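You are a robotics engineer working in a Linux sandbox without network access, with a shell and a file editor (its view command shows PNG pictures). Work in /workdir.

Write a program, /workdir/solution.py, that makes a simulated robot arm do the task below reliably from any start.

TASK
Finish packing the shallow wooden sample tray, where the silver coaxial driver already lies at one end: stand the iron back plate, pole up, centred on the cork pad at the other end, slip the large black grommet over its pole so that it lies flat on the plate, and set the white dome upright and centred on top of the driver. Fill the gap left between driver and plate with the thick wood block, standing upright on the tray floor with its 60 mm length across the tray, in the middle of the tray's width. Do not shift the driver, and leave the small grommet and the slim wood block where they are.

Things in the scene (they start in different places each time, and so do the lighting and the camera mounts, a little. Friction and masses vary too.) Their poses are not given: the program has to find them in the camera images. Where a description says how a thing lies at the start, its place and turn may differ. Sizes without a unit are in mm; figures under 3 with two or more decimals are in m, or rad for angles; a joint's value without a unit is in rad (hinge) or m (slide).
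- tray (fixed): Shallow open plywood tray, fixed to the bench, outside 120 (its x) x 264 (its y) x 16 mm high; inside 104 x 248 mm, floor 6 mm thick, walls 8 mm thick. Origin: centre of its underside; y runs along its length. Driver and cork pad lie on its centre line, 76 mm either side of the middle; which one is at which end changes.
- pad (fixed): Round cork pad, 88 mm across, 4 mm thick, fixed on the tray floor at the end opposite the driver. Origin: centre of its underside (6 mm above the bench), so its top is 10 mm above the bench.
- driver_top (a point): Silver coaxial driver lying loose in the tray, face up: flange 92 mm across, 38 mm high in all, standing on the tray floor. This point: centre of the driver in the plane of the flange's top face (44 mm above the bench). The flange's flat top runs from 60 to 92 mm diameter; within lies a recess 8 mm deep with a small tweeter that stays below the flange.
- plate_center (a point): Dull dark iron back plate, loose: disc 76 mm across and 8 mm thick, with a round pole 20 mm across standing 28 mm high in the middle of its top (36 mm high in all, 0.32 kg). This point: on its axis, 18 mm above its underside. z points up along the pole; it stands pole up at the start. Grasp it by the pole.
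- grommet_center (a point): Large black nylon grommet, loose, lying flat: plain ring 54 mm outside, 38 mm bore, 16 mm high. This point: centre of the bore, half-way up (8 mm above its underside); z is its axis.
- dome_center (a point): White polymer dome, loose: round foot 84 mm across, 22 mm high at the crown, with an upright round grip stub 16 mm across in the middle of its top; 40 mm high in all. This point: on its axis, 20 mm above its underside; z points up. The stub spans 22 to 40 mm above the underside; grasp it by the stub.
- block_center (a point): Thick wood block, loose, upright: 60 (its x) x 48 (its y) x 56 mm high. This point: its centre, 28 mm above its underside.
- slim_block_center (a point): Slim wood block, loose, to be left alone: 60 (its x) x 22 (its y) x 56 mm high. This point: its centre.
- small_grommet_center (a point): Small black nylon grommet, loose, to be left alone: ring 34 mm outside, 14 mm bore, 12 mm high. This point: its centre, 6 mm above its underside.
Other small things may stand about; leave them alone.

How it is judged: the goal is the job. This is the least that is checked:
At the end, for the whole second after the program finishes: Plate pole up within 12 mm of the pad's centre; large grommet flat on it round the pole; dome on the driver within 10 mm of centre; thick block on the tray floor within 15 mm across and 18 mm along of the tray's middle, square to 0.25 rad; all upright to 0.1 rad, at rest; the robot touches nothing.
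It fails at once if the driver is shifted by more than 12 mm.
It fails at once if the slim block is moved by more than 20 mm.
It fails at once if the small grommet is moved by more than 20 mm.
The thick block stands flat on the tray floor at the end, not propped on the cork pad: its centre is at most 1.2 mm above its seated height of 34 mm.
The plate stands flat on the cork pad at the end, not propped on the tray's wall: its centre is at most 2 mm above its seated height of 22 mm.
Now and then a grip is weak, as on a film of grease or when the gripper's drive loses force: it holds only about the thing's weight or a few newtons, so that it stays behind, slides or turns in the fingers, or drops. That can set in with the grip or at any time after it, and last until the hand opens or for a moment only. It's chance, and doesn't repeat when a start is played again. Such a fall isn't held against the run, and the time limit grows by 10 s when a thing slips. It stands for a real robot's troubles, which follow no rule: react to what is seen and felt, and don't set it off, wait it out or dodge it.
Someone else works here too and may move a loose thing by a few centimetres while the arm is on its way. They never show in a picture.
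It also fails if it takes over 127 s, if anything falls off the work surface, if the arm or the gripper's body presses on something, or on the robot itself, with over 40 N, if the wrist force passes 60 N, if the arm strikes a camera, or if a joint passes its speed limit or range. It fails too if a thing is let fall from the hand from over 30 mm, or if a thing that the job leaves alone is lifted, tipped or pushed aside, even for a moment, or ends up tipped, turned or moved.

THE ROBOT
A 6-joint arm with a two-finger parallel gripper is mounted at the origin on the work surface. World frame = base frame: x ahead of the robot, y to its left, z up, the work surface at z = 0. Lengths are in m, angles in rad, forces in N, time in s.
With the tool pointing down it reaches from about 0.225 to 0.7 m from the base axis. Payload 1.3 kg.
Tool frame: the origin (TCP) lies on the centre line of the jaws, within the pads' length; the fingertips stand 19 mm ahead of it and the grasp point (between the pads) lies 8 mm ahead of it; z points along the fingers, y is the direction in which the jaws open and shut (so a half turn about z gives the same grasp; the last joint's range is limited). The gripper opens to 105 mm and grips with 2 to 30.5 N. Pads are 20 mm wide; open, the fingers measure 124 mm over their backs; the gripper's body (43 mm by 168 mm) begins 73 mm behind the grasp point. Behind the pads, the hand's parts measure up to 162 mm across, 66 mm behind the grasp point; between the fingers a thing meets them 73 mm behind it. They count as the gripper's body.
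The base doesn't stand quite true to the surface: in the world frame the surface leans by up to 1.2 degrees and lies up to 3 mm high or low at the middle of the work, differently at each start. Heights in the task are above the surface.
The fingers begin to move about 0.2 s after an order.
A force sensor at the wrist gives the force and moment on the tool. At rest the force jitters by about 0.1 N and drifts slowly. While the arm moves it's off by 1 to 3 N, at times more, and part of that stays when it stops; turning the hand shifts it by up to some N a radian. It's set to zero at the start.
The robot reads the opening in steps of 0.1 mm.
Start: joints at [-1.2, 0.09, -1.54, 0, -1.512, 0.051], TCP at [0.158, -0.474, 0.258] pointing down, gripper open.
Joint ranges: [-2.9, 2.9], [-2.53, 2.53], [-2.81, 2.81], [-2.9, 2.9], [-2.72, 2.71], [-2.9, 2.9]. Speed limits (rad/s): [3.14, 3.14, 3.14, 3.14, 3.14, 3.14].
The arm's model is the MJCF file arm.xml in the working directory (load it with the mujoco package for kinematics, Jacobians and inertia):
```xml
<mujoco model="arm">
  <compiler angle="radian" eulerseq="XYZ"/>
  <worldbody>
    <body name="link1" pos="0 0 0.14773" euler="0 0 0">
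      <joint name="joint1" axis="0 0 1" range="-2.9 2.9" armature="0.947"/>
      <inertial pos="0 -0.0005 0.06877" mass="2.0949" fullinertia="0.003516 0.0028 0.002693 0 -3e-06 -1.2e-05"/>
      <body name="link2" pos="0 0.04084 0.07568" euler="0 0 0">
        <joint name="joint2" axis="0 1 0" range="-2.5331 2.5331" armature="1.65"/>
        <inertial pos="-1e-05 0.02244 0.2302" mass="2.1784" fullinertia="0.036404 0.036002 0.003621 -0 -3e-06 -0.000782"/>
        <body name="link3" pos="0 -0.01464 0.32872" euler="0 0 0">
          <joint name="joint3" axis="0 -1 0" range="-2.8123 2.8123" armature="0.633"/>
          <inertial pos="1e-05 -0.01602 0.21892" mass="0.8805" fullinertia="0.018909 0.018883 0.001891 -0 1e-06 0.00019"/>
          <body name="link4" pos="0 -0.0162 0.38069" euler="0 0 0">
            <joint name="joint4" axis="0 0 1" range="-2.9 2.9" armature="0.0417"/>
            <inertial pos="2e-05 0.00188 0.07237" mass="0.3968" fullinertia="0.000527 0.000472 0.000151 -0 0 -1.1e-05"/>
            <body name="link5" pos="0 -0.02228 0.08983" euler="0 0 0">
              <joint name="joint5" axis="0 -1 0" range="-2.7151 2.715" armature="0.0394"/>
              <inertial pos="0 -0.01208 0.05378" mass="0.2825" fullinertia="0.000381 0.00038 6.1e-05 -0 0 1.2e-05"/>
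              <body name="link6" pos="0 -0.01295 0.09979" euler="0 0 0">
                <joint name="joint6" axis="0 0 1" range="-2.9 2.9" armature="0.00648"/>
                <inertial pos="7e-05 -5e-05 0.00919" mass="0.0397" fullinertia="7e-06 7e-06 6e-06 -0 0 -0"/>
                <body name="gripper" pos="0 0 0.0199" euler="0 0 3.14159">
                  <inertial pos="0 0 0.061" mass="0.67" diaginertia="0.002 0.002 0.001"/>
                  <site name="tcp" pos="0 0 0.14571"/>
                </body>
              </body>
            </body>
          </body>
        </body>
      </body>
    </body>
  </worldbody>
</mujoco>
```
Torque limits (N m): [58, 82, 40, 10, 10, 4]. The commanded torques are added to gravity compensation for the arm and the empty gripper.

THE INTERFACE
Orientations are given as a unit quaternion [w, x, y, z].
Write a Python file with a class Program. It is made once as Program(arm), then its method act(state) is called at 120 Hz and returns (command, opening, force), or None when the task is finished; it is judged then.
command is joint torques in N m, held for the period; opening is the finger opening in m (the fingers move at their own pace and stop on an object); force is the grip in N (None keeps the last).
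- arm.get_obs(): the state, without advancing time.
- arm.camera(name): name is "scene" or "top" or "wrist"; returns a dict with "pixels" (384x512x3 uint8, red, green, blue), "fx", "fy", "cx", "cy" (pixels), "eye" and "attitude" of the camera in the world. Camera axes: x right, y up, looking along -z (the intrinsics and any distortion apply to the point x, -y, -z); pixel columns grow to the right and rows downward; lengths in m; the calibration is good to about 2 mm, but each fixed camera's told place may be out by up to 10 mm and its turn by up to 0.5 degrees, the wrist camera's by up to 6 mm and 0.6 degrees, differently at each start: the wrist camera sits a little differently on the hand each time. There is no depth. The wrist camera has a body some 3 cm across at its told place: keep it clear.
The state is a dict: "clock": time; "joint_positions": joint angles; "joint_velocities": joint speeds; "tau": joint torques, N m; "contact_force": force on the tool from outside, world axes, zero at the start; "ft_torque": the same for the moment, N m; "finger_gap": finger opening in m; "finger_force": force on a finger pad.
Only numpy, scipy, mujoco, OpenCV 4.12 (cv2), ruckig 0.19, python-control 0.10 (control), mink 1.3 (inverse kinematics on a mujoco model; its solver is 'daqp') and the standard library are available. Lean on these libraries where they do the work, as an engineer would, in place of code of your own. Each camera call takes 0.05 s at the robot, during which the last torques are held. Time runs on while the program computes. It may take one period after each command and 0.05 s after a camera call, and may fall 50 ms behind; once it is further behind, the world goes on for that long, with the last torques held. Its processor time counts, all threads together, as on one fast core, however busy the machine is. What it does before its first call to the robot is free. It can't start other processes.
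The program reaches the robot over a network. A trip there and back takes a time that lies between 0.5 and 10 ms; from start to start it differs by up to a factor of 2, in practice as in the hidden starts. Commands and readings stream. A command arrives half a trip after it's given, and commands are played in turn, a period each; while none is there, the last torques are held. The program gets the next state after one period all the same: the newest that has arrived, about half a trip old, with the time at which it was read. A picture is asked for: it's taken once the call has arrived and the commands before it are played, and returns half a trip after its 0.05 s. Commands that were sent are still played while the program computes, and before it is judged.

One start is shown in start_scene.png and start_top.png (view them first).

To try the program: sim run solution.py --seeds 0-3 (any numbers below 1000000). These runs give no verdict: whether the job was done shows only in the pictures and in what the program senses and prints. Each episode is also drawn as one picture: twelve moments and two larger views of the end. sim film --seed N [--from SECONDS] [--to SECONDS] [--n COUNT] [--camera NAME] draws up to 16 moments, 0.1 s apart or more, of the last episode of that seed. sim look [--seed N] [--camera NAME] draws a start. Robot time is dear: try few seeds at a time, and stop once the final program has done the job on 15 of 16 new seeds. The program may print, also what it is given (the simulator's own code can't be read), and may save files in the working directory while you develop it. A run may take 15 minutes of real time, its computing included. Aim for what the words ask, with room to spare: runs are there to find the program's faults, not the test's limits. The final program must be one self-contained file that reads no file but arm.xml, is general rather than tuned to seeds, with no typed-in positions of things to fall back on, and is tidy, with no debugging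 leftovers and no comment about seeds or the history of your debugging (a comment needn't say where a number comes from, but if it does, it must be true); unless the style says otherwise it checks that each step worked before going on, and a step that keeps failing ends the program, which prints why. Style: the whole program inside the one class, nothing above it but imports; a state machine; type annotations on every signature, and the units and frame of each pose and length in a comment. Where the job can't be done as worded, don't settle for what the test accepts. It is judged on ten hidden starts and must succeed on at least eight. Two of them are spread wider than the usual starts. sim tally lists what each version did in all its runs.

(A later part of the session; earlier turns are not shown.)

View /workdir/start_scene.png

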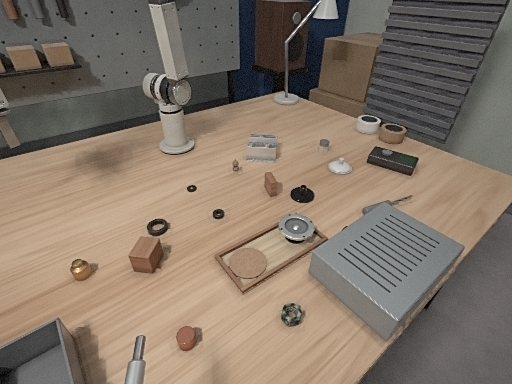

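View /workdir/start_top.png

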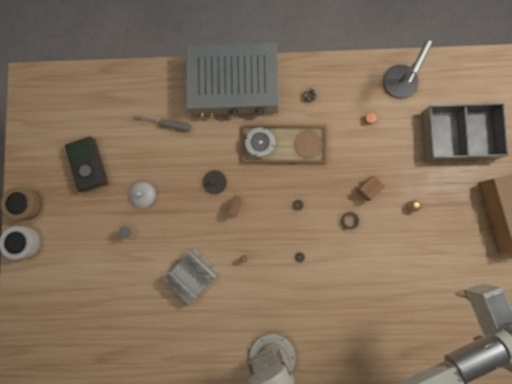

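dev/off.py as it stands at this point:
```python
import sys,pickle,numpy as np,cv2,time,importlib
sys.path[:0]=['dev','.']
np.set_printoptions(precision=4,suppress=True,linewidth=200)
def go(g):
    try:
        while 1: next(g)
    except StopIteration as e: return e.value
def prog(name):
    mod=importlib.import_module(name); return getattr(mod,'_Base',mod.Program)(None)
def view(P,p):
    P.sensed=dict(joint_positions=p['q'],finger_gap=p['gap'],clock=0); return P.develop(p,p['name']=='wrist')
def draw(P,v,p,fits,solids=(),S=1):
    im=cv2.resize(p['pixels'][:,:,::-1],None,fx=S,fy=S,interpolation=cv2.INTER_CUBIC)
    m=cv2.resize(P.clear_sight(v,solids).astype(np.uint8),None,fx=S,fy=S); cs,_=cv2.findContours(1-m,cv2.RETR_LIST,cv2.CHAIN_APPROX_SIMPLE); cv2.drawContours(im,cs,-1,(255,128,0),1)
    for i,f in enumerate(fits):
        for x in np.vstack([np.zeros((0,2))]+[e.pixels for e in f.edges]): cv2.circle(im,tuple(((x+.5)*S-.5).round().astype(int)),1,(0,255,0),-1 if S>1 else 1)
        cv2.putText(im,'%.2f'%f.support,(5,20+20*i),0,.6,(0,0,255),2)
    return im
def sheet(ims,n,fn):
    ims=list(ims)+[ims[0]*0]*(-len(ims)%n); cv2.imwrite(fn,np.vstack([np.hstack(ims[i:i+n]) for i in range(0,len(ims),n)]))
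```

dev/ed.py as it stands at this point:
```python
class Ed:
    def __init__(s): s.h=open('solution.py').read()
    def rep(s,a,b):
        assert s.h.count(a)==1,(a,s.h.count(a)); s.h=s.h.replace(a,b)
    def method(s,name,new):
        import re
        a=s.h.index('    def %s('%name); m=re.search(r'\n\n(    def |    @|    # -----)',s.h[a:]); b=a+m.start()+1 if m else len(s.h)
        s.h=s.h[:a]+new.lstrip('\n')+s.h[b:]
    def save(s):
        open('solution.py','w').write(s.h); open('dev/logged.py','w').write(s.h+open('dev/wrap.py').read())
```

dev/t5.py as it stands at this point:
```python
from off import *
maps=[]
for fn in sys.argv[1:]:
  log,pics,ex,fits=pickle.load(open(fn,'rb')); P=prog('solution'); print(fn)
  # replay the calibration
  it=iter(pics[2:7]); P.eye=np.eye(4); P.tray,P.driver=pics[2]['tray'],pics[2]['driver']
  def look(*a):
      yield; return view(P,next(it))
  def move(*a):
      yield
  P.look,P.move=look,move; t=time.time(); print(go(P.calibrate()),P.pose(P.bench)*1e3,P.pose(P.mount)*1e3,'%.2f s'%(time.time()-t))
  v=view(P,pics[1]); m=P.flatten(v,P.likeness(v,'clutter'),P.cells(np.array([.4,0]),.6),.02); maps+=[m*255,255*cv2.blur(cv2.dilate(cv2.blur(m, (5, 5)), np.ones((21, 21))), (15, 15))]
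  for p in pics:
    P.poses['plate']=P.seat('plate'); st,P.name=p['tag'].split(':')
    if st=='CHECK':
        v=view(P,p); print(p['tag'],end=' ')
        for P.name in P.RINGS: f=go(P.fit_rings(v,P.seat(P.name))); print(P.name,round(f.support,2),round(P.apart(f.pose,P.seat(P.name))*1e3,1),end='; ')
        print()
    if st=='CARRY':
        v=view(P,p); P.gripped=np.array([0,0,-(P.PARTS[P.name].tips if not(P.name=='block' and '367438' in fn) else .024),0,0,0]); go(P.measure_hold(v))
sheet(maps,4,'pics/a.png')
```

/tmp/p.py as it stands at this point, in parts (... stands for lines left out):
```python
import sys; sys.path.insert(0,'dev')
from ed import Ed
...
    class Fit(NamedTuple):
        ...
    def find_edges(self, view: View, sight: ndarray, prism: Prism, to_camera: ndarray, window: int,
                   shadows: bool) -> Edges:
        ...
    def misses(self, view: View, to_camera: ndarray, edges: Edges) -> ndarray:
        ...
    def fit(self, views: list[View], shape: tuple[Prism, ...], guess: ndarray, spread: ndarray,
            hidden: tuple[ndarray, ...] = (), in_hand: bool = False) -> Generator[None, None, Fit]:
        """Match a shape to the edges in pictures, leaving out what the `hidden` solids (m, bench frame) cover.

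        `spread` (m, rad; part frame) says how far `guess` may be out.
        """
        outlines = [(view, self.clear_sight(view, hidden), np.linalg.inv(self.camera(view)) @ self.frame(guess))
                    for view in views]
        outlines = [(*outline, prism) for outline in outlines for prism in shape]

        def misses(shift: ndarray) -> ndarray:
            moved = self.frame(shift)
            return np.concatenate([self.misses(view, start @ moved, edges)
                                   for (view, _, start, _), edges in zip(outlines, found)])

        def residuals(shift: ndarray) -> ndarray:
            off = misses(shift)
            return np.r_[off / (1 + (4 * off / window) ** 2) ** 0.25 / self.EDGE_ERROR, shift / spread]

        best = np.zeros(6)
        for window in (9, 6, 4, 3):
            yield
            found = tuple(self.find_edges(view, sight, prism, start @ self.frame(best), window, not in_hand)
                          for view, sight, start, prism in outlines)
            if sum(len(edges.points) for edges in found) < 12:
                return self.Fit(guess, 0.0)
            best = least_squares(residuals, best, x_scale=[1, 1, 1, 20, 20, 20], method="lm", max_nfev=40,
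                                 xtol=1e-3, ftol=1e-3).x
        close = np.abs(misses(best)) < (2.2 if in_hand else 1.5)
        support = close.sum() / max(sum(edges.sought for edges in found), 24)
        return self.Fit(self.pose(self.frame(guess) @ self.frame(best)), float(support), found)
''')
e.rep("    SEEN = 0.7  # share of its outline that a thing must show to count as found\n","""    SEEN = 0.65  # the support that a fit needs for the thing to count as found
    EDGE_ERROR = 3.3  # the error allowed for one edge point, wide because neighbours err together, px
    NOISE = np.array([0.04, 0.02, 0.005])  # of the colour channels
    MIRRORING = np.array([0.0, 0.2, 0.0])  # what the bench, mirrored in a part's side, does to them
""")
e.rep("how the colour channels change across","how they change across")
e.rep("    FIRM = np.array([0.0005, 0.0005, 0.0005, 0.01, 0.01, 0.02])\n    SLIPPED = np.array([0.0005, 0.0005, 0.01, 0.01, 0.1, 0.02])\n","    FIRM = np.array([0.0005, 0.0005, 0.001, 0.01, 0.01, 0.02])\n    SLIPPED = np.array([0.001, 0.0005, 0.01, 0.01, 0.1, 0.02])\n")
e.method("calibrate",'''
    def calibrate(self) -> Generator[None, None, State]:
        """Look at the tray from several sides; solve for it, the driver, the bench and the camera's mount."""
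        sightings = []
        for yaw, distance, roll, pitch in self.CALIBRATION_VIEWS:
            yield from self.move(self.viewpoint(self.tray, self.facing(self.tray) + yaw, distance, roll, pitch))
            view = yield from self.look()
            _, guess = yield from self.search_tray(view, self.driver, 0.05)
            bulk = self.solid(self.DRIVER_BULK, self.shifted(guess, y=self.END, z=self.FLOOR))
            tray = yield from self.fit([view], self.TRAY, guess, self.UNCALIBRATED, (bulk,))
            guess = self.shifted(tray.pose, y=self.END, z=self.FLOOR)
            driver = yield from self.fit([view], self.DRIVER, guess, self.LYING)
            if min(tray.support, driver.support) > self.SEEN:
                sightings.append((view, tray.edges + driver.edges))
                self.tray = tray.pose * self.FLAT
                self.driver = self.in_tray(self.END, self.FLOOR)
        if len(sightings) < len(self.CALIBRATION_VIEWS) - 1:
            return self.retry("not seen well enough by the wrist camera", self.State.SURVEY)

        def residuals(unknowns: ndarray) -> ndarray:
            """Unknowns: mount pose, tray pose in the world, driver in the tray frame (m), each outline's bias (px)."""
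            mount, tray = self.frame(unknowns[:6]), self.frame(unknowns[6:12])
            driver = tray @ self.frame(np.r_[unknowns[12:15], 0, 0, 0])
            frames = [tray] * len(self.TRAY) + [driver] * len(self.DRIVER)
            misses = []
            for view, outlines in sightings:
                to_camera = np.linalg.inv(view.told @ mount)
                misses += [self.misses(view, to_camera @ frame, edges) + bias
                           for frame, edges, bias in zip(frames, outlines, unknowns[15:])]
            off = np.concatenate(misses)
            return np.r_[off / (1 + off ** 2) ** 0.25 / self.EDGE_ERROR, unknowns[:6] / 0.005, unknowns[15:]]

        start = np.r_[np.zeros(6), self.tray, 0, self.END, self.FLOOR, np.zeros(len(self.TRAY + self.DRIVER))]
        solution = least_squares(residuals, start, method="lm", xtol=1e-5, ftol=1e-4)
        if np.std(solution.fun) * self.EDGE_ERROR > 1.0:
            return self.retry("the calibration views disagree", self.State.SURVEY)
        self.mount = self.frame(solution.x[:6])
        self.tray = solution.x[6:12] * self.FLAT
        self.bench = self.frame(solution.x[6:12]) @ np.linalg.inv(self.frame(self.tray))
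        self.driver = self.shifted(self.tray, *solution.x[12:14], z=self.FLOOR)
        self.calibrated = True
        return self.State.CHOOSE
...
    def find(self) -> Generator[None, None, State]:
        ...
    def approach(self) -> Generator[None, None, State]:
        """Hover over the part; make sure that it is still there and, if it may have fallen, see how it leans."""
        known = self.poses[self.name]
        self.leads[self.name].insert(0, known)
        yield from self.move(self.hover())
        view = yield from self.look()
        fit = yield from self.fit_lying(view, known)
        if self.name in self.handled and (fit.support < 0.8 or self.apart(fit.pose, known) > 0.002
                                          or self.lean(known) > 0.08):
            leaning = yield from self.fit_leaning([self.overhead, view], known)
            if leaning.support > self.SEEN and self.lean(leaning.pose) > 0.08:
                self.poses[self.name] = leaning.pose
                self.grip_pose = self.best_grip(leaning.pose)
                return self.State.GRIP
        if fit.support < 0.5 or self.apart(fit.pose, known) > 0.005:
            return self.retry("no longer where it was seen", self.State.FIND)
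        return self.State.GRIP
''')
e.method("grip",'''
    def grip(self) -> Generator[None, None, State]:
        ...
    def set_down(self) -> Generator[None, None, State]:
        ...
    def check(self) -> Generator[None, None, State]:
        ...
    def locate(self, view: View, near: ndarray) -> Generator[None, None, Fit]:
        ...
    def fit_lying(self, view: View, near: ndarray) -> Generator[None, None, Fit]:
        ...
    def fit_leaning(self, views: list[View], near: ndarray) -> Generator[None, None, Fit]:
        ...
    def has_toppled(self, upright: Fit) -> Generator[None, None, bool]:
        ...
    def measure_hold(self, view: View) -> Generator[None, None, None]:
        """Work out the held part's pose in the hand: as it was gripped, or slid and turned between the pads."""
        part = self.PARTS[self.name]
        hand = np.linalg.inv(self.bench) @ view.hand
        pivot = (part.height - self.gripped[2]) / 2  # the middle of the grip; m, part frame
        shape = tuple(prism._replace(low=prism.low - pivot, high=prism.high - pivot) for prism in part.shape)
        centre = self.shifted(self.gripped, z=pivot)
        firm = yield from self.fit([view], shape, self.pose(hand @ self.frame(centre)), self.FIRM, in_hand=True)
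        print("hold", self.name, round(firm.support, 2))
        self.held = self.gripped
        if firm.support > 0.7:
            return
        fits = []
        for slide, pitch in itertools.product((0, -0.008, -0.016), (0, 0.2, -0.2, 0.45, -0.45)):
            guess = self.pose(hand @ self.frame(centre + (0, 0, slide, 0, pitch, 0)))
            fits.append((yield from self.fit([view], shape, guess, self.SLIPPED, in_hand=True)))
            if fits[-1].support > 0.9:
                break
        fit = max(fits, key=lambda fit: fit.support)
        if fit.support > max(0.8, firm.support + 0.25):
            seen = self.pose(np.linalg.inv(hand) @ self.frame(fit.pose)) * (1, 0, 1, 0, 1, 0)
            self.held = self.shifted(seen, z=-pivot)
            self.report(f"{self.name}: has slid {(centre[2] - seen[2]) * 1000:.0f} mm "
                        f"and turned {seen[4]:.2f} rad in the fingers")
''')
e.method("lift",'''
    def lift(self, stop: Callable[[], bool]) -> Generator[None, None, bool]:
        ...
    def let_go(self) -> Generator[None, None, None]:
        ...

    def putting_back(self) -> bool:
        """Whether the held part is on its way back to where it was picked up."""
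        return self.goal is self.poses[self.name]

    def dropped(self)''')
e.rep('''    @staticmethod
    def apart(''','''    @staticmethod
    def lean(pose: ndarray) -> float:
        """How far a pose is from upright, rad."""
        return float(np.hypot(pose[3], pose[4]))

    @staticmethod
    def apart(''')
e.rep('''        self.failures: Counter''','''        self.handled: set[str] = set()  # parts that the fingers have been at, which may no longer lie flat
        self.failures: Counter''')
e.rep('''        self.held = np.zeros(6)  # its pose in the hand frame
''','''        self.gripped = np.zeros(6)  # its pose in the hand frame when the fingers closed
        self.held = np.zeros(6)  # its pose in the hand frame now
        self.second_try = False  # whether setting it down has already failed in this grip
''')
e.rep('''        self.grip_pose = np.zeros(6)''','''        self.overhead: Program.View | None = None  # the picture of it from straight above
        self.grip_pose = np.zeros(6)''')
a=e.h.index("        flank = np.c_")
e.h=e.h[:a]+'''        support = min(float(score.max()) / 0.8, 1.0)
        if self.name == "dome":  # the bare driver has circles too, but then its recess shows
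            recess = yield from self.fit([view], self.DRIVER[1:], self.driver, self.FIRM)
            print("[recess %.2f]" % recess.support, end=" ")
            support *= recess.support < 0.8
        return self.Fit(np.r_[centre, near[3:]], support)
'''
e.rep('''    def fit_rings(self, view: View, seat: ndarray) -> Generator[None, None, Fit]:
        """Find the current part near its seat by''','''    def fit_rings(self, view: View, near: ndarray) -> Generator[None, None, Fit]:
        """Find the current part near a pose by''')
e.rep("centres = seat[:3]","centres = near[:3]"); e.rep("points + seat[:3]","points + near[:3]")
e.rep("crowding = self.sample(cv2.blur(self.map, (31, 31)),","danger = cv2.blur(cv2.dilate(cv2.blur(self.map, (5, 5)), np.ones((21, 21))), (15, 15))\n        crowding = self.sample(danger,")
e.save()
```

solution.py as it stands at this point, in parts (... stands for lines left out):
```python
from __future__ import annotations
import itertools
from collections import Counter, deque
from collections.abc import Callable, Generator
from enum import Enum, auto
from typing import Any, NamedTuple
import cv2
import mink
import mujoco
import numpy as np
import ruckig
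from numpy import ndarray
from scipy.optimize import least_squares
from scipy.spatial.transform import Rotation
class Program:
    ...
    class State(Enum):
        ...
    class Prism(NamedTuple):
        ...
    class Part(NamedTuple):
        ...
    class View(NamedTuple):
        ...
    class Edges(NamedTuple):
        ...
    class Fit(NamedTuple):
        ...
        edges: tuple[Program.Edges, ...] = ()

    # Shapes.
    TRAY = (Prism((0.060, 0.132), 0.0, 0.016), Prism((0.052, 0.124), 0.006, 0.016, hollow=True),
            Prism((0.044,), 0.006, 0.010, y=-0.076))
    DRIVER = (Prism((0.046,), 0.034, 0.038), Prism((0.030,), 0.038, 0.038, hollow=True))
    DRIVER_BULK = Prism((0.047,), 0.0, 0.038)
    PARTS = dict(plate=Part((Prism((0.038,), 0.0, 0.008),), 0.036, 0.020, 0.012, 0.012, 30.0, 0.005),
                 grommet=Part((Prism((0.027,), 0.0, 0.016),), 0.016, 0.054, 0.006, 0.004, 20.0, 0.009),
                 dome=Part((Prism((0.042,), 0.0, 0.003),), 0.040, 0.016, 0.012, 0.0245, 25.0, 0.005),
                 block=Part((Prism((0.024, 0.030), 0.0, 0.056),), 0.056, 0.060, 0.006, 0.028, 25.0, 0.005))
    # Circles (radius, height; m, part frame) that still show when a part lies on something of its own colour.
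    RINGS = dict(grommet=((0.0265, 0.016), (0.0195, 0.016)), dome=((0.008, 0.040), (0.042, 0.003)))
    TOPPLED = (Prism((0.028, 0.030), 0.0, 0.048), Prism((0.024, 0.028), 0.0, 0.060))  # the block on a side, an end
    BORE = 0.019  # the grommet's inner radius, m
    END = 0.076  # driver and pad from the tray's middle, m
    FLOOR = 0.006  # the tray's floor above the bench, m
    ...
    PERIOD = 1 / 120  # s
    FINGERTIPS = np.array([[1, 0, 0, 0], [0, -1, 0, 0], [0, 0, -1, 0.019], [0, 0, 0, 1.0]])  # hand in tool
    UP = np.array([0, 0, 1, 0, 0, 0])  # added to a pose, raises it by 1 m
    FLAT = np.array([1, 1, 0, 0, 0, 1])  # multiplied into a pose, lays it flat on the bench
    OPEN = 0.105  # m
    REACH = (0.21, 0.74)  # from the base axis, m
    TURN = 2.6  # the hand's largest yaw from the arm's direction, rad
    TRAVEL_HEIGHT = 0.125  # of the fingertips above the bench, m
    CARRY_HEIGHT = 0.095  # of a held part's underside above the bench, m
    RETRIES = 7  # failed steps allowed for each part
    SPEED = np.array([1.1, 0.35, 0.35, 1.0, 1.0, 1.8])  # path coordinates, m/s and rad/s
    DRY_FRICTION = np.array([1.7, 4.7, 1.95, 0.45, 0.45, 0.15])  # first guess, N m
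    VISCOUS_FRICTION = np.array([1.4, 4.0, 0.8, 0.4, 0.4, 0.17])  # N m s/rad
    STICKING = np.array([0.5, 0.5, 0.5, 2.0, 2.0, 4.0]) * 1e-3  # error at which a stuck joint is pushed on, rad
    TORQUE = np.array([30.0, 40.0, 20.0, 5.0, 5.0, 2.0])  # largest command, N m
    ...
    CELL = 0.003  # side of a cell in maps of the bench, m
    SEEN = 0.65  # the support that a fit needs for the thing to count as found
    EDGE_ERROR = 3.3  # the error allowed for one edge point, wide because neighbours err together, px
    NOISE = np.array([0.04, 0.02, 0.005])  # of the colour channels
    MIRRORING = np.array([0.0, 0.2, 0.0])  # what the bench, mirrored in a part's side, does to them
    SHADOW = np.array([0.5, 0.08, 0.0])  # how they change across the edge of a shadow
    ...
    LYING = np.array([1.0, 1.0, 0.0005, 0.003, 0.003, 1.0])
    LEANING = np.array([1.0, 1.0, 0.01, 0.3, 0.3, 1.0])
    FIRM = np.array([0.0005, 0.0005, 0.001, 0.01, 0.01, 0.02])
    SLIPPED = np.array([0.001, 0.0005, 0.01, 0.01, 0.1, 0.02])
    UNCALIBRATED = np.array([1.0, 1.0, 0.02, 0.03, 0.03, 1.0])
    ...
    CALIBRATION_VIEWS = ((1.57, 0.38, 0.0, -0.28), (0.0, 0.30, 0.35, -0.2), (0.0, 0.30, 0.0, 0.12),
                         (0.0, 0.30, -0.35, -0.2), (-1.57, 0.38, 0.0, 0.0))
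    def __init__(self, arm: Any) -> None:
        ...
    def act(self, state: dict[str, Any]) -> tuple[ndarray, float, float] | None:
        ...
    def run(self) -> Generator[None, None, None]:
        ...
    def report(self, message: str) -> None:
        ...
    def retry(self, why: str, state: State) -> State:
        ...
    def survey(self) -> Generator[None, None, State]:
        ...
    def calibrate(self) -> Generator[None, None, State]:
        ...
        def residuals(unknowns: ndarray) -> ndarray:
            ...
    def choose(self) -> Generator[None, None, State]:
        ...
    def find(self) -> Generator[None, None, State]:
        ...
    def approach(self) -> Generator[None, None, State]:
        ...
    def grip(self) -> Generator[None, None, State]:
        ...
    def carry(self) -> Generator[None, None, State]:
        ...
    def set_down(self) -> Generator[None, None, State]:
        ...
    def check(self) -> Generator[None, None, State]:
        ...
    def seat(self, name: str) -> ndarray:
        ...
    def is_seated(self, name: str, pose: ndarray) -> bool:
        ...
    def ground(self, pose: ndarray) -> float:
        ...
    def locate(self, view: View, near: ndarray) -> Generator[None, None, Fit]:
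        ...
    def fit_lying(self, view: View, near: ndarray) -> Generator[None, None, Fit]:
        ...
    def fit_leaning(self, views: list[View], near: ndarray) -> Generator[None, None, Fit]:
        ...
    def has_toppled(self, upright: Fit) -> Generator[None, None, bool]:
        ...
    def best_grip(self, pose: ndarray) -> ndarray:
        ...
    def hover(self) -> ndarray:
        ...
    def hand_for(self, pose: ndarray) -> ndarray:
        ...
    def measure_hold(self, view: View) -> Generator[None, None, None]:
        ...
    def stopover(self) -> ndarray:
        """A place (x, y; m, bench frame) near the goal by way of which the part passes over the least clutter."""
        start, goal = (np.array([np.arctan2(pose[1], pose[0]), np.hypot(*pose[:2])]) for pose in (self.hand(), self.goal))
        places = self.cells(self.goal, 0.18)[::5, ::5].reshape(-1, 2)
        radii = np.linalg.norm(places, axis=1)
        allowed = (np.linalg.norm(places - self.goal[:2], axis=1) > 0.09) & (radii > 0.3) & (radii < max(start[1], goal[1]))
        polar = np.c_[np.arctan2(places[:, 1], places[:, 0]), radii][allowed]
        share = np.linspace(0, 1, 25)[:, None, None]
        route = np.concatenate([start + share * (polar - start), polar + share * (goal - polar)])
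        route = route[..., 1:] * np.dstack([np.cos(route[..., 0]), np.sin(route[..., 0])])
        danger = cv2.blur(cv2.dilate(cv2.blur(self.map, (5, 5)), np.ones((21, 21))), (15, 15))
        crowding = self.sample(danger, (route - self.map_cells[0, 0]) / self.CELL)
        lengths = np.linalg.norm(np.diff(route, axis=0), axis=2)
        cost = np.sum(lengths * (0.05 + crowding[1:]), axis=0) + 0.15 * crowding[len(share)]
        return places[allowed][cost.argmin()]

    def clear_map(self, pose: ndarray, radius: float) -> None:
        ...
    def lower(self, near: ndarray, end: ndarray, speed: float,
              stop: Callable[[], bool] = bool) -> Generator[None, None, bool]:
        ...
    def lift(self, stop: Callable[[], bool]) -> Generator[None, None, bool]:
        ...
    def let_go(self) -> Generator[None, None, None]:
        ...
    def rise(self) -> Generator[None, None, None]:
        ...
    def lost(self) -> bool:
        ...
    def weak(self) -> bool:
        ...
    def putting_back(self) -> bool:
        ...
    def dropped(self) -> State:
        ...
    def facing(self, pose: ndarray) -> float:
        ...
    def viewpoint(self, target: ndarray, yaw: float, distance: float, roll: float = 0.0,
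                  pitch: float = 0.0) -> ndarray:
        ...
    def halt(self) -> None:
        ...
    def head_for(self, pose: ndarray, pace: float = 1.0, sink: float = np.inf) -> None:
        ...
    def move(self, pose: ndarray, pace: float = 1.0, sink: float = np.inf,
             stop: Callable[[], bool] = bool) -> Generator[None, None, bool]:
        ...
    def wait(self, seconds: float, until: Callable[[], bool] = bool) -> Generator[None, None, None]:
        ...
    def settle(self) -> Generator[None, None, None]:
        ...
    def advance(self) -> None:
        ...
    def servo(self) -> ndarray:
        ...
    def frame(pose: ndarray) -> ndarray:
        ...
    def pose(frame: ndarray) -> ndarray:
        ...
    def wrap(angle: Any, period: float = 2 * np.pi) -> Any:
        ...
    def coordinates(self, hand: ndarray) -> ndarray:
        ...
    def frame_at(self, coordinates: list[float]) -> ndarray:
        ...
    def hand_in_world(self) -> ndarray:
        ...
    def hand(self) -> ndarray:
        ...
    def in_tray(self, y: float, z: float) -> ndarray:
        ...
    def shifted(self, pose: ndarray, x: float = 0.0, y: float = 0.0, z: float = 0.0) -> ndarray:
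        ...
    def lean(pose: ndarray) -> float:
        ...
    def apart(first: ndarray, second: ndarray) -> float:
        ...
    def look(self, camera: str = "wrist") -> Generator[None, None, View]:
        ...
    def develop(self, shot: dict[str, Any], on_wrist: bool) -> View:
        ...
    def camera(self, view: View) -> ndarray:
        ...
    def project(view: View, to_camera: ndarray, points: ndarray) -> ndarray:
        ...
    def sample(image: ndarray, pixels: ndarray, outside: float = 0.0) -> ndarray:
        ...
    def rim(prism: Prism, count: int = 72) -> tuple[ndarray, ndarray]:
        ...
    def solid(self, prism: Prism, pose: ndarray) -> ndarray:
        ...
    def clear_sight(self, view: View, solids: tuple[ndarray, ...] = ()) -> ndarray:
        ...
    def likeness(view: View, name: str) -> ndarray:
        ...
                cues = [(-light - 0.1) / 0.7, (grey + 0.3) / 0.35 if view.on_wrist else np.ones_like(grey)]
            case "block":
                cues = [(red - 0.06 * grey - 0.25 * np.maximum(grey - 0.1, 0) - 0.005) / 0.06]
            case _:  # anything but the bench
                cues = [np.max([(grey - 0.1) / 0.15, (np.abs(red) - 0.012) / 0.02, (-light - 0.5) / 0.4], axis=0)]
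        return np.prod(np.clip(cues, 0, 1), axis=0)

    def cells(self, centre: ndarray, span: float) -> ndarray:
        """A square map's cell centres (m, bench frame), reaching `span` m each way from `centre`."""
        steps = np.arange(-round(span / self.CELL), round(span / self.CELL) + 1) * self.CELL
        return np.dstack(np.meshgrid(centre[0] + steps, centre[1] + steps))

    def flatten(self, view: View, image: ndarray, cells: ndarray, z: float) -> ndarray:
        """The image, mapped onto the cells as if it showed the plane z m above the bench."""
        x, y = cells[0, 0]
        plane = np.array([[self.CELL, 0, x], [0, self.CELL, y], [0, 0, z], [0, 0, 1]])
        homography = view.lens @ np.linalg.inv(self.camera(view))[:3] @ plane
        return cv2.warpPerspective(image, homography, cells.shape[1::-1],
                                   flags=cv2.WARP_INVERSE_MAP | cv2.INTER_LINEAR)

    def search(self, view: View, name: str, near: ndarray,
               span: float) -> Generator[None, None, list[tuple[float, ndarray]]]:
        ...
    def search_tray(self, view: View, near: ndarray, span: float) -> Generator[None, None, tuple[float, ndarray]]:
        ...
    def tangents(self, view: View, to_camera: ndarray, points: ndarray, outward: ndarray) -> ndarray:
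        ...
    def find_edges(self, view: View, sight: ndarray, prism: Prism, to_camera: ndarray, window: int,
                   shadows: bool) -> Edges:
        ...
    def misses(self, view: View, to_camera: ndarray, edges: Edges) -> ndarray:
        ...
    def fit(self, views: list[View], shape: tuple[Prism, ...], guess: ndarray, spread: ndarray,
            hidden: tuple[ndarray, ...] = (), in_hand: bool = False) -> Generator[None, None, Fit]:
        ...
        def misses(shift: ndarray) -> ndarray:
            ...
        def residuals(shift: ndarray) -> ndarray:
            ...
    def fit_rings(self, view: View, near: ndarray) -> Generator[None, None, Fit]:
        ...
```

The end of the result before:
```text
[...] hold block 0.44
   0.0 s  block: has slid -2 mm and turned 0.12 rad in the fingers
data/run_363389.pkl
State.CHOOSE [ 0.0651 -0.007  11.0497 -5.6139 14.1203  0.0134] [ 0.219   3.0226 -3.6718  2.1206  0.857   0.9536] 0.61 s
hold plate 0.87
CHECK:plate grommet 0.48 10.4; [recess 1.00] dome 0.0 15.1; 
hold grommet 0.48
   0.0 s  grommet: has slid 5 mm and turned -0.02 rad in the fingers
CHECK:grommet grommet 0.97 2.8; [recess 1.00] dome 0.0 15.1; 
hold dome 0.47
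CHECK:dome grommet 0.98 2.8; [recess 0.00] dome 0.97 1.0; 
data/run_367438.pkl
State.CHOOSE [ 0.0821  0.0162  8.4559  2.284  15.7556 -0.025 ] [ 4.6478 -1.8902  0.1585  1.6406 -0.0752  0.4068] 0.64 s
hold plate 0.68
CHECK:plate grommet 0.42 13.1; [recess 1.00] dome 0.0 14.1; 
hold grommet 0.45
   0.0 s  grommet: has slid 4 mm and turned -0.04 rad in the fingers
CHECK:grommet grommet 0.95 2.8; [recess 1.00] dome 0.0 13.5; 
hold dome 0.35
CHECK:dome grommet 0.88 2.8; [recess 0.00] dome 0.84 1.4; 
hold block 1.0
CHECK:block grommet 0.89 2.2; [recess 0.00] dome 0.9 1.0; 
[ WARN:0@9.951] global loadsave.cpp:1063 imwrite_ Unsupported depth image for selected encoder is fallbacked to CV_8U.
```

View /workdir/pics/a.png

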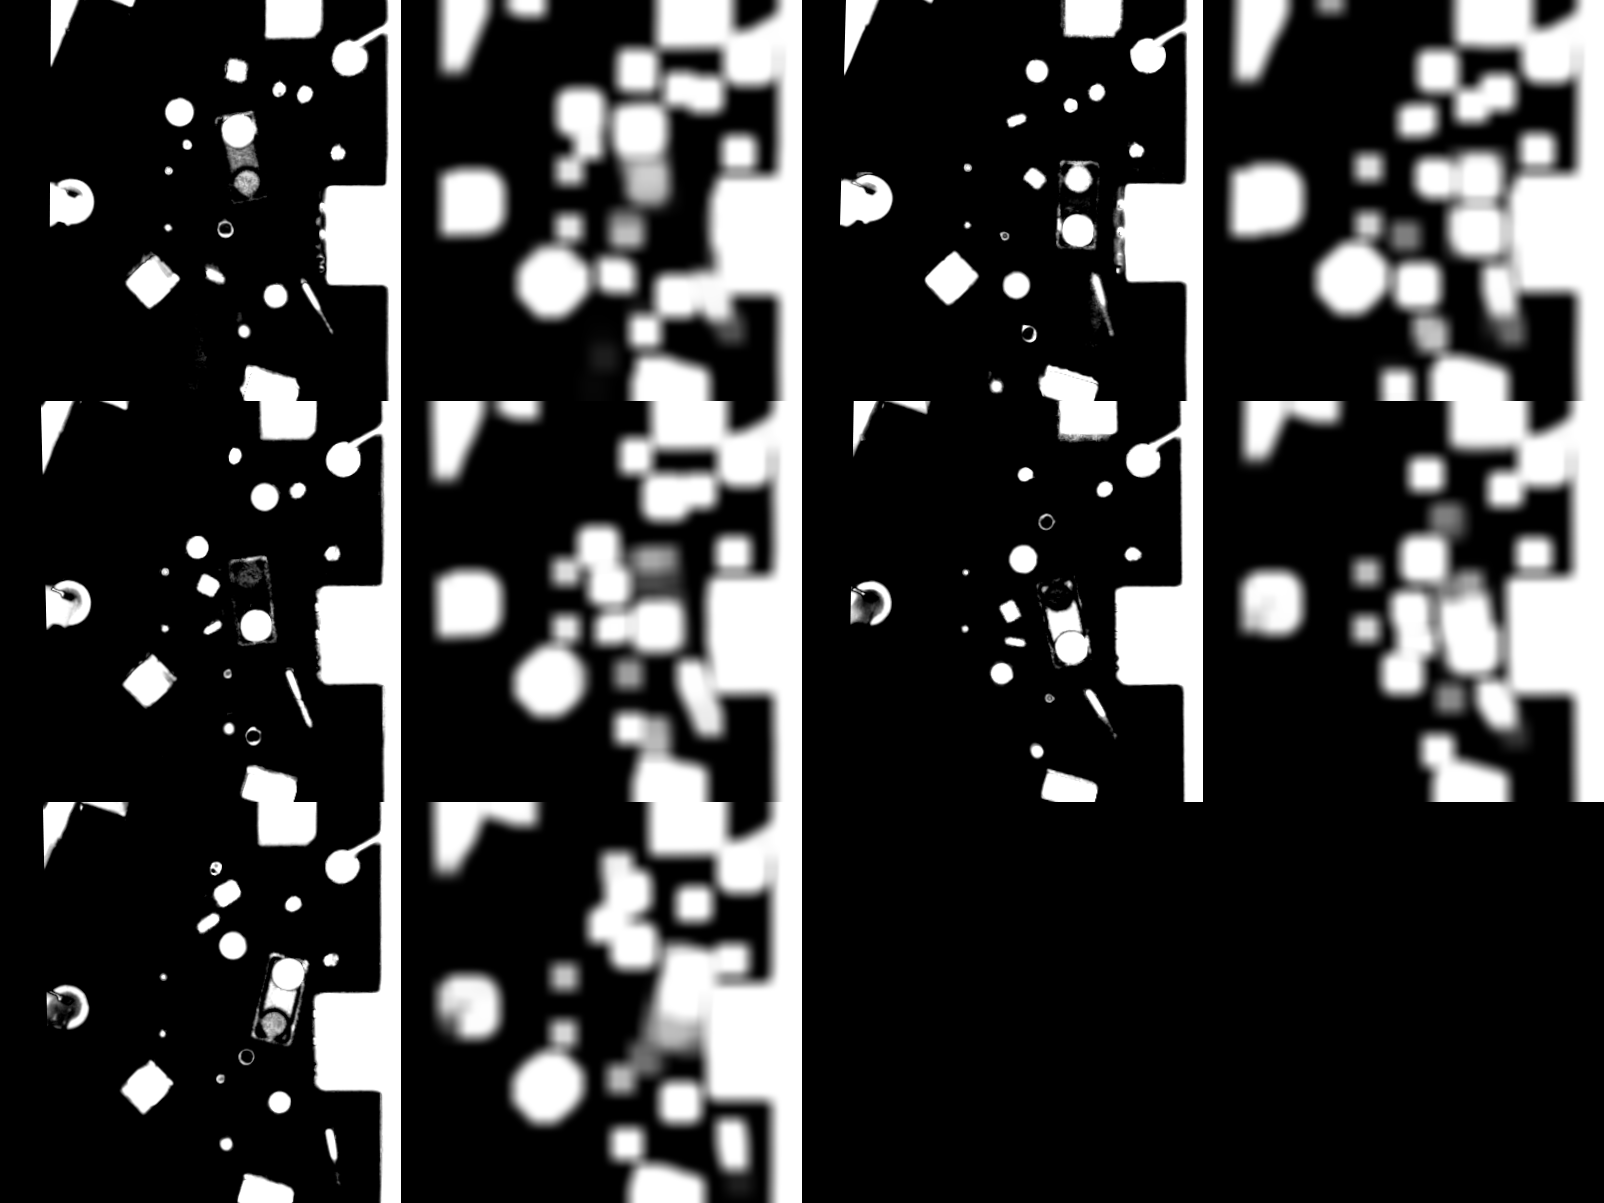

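```bash
cd /workdir; cat > dev/t8.py <<'E'
from off import *
ims=[]
for fn in sys.argv[1:]:
  log,pics,ex,fits=pickle.load(open(fn,'rb')); P=prog('solution'); seen=set()
  for p in pics:
    P.bench,P.mount=p['bench'],p['mount']; st,n=p['tag'].split(':')
    if st=='CARRY' and n not in seen:
        seen.add(n); v=view(P,p); part=P.PARTS[n]; hand=np.linalg.inv(P.bench)@v.hand
        g=P.pose(hand@P.frame(np.r_[0,0,-part.tips,0,0,0])); f=go(P.fit([v],part.shape,g,P.FIRM,in_hand=True)); e=f.edges[0]
        m=P.misses(v,np.linalg.inv(P.camera(v))@P.frame(g),e); fr=e.points[:,0]>0
        print(fn,n,'%.2f'%f.support,e.sought,len(m),'front',np.percentile(m[fr],[10,50,90]).round(1),'back',np.percentile(m[~fr],[10,50,90]).round(1) if (~fr).any() else '')
        ims.append(draw(P,v,p,[f],S=2)[320:,220:700])
sheet(ims,4,'pics/b.png')
E
python dev/t8.py data/run_357472.pkl data/run_349713.pkl data/run_359404.pkl data/run_363389.pkl
```

View /workdir/pics/b.png

```text
data/run_357472.pkl plate 0.55 49 49 front [2.  2.5 3.5] back [-1.4  2.2  3.2]
data/run_357472.pkl grommet 0.18 51 50 front [1.8 2.4 2.9] back [2.9 3.4 3.9]
data/run_357472.pkl dome 0.75 52 39 front [-1.8 -1.   1.4] back [-1.9 -1.5 -1.2]
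data/run_357472.pkl block 0.56 36 36 front [-3.4 -2.8 -2.2] back [6.2 7.5 8.3]
data/run_349713.pkl plate 0.83 48 47 front [1.2 1.8 2.6] back [2.  2.3 2.7]
data/run_349713.pkl grommet 0.82 50 45 front [0.6 1.1 2.8] back [1.8 2.1 3.1]
data/run_349713.pkl dome 0.90 51 46 front [-0.9 -0.   1. ] back [-1.9 -0.6  0.2]
data/run_349713.pkl block 0.86 37 33 front [1.6 2.  2.3] back [-0.6 -0.1  0.4]
data/run_359404.pkl plate 0.33 48 48 front [1.1 2.8 4.7] back [2.4 2.8 3.3]
data/run_359404.pkl grommet 0.41 51 36 front [2.4 3.1 3.7] back [-1.  -0.3  0.4]
data/run_359404.pkl dome 0.72 50 36 front [-0.8  0.4  1.9] back [-0.7  1.2  1.4]
data/run_359404.pkl block 0.58 36 22 front [-2.  -1.8 -1.7] back [-2.2 -0.1  1.6]
data/run_363389.pkl plate 0.89 47 47 front [0.7 1.5 1.9] back [1.2 1.8 2.2]
data/run_363389.pkl grommet 0.48 50 46 front [-0.4  0.3  1.4] back [4.6 5.1 5.2]
data/run_363389.pkl dome 0.51 51 26 front [-0.8  0.2  0.9] back [0. 0. 0.]
```

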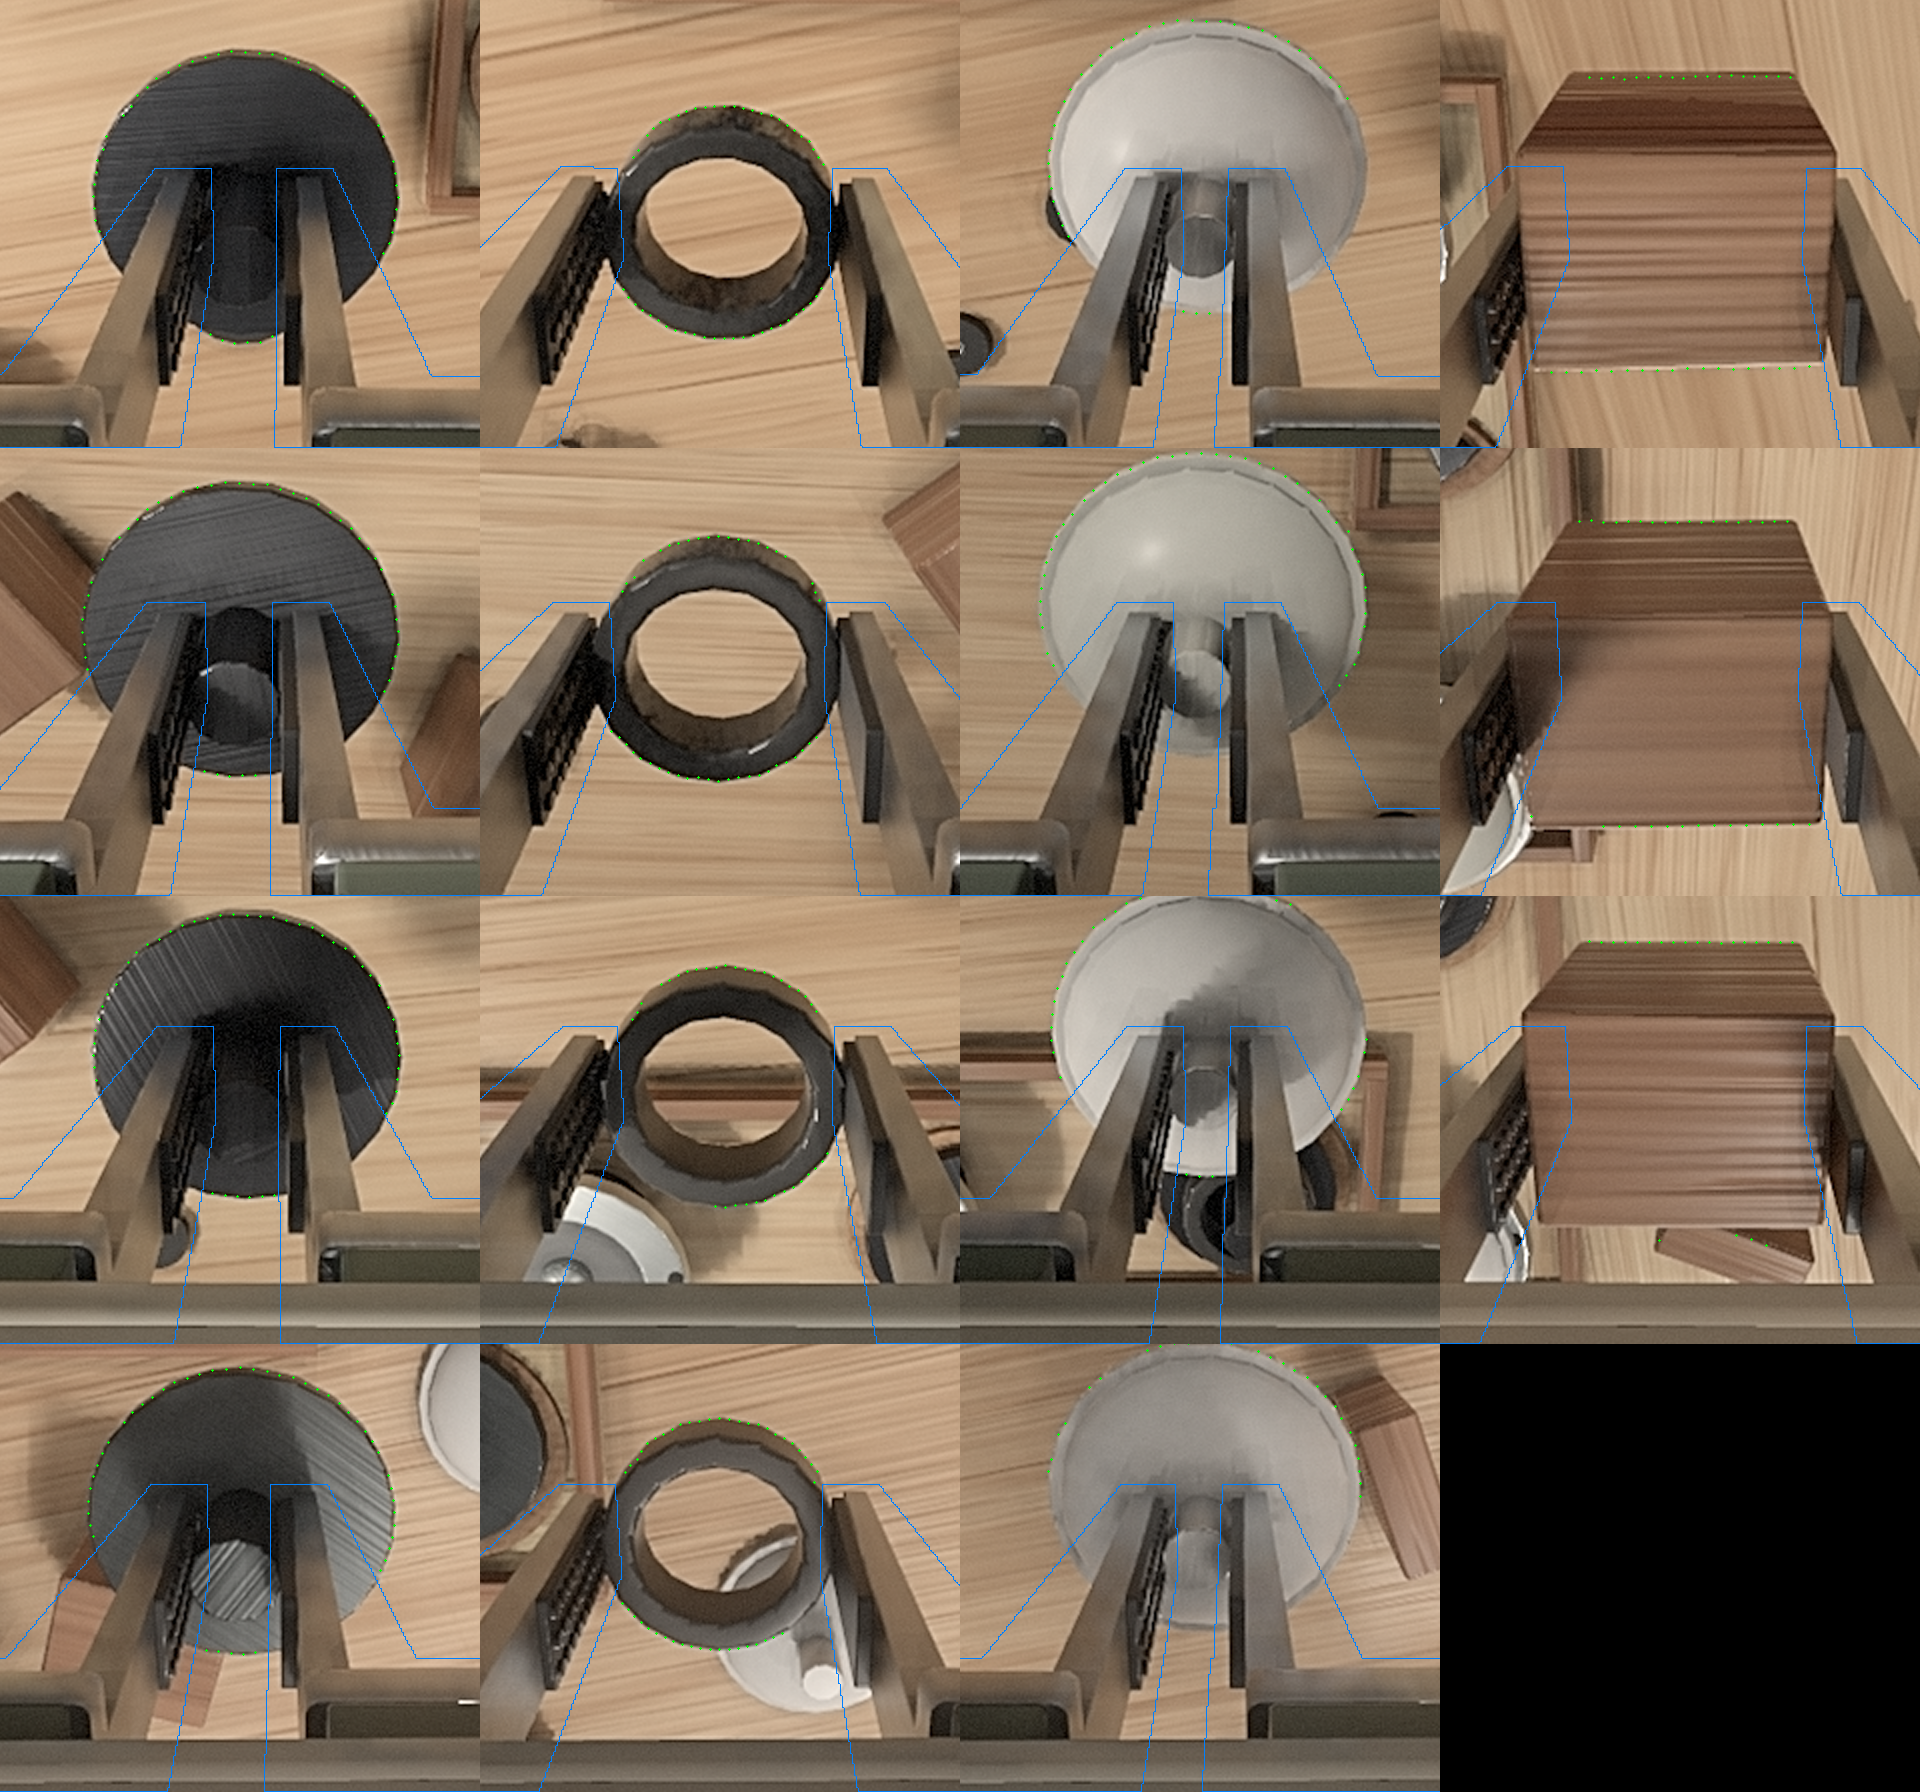

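```bash
cd /workdir; cat > /tmp/p.py <<'E'
import sys; sys.path.insert(0,'dev')
from ed import Ed
e=Ed()
e.rep("Prism((0.038,), 0.0, 0.008)","Prism((0.0373,), 0.001, 0.007)")
e.rep("Prism((0.027,), 0.0, 0.016)","Prism((0.0263,), 0.001, 0.015)")
e.rep("Prism((0.024, 0.030), 0.0, 0.056)","Prism((0.0237, 0.0297), 0.0005, 0.0555)")
e.rep("    # Shapes.\n","    # Shapes. The parts' outlines lie a little inside their nominal sizes, as their edges are bevelled.\n")
e.rep("np.array([0.0, 0.2, 0.0])","np.array([0.0, 0.1, 0.0])")
e.rep("(2.2 if in_hand else 1.5)","(2.5 if in_hand else 1.5)")
e.rep("""            off = np.concatenate(misses)
            return np.r_[off / (1 + off ** 2) ** 0.25 / self.EDGE_ERROR, unknowns[:6] / 0.005, unknowns[15:]]
""","""            priors = np.r_[unknowns[:6] / 0.005, unknowns[9:11] / 0.012, unknowns[15:]]
            return np.r_[np.concatenate(misses) / self.EDGE_ERROR, priors]
""")
e.rep("self.EDGE_ERROR > 1.0:","self.EDGE_ERROR > 1.5:")
e.rep("""        if fit.support > max(0.8, firm.support + 0.25):
            seen = self.pose(np.linalg.inv(hand) @ self.frame(fit.pose)) * (1, 0, 1, 0, 1, 0)
            self.held = self.shifted(seen, z=-pivot)
            self.report(f"{self.name}: has slid {(centre[2] - seen[2]) * 1000:.0f} mm "
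                        f"and turned {seen[4]:.2f} rad in the fingers")
""","""        seen = self.pose(np.linalg.inv(hand) @ self.frame(fit.pose)) * (1, 0, 1, 0, 1, 0)
        slide, turn = centre[2] - seen[2], seen[4]
        if fit.support > max(0.8, firm.support + 0.25) and (slide > 0.003 or abs(turn) > 0.1):
            self.held = self.shifted(seen, z=-pivot)
            self.report(f"{self.name}: has slid {slide * 1000:.0f} mm and turned {turn:.2f} rad in the fingers")
""")
e.rep('''    def cells(self, centre: ndarray, span: float) -> ndarray:
        """A square map's cell centres (m, bench frame), reaching `span` m each way from `centre`."""
        steps = np.arange(-round(span / self.CELL), round(span / self.CELL) + 1) * self.CELL
''','''    @staticmethod
    def cells(centre: ndarray, span: float, size: float = CELL) -> ndarray:
        """A square map's cell centres (m, bench frame), `size` m apart, reaching `span` m each way from `centre`."""
        steps = np.arange(-round(span / size), round(span / size) + 1) * size
''')
e.rep('''        x, y = cells[0, 0]
        plane = np.array([[self.CELL, 0, x], [0, self.CELL, y],''','''        (x, y), size = cells[0, 0], cells[0, 1, 0] - cells[0, 0, 0]
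        plane = np.array([[size, 0, x], [0, size, y],''')
e.rep("self.cells(self.goal, 0.18)[::5, ::5]","self.cells(self.goal, 0.18, 0.015)")
e.rep('''    def fit_rings(''','''    def bench_height(self, views: list[View], near: ndarray) -> Generator[None, None, float]:
        """The height (m, bench frame) at which the wood's grain round a pose agrees in two pictures; 0 if nowhere."""
        grains = []
        for view in views:
            yield
            light = view.colours[..., 0]
            bare = cv2.erode((self.likeness(view, "clutter") < 0.3) * self.clear_sight(view), np.ones((9, 9)))
            grains.append(np.clip(light - cv2.GaussianBlur(light, (0, 0), 3), -0.05, 0.05) * bare)
        cells = self.cells(near, 0.12, 0.0009)
        agreement = {}
        for height in np.linspace(-0.007, 0.007, 29):
            first, second = (self.flatten(view, grain, cells, height) for view, grain in zip(views, grains))
            agreement[height] = np.vdot(first, second) / (np.linalg.norm(first) * np.linalg.norm(second) + 1e-9)
            if len(agreement) % 4 == 0:
                yield
        height = max(agreement, key=agreement.get)
        print("grain %.1f %.2f" % (height * 1000, agreement[height]), end=" ")
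        return float(height) if agreement[height] > 0.35 else 0.0

    def fit_rings(''')
e.rep('''            return self.retry("no longer where it was seen", self.State.FIND)
''','''            return self.retry("no longer where it was seen", self.State.FIND)
        if self.ground(known) == 0:
            known[2] = yield from self.bench_height([self.overhead, view], known)
            self.grip_pose[2] = known[2] + self.PARTS[self.name].tips
''')
e.rep('''        """Hover over the part; make sure that it is still there and, if it may have fallen, see how it leans."""''',
'''        """Hover over the part; make sure that it is still there, and measure its height or how it leans."""''')
e.save()
E
python /tmp/p.py; python dev/t5.py data/run_357472.pkl data/run_349713.pkl data/run_359404.pkl data/run_363389.pkl data/run_367438.pkl 2>&1 | grep -v CHECK
```

```text
[ WARN:0@6.936] global loadsave.cpp:1063 imwrite_ Unsupported depth image for selected encoder is fallbacked to CV_8U.
data/run_357472.pkl
State.CHOOSE [ 0.0028 -0.0025  0.5534 12.6845  0.3992 -0.0156] [-0.7891 -3.1234 -2.4443  0.6839 -2.8622 -1.4956] 0.55 s
hold plate 0.92
hold grommet 0.98
hold dome 1.0
hold block 0.67
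data/run_349713.pkl
State.CHOOSE [  0.1077   0.0046 -10.983    4.7009 -18.4334  -0.007 ] [-0.1116  0.1335  2.3246  1.2173  2.711   0.6488] 0.54 s
hold plate 1.0
hold plate 1.0
hold plate 1.0
hold plate 0.98
hold plate 1.0
hold grommet 0.92
hold dome 1.0
hold block 0.86
data/run_359404.pkl
State.CHOOSE [ 0.0025  0.0066 -2.6821 14.8765 -3.0256 -0.0122] [-1.162   5.2641 -0.8865  0.1419 -1.464  -0.7383] 0.51 s
hold plate 0.79
hold grommet 0.42
   0.0 s  grommet: has slid 13 mm and turned 0.26 rad in the fingers
hold dome 0.96
hold dome 0.94
hold dome 1.0
hold dome 0.96
hold dome 0.98
hold block 0.46
hold block 0.86
hold block 0.38
   0.0 s  block: has slid 7 mm and turned 0.06 rad in the fingers
hold block 0.78
hold block 0.38
hold block 0.41
hold block 0.41
hold block 0.41
data/run_363389.pkl
State.CHOOSE [ 0.0308 -0.002   8.4035 -5.0173  9.6171  0.0047] [ 0.2383  3.2585 -3.7357  2.7479  0.7645  1.1789] 0.56 s
hold plate 1.0
hold grommet 0.92
hold dome 1.0
data/run_367438.pkl
State.CHOOSE [ 0.0376  0.0062  5.135   3.0389 10.6086 -0.0097] [ 4.5351 -1.744   0.2167  2.073   0.0958  1.0223] 0.59 s
hold plate 1.0
hold grommet 0.92
hold dome 1.0
hold block 1.0
```

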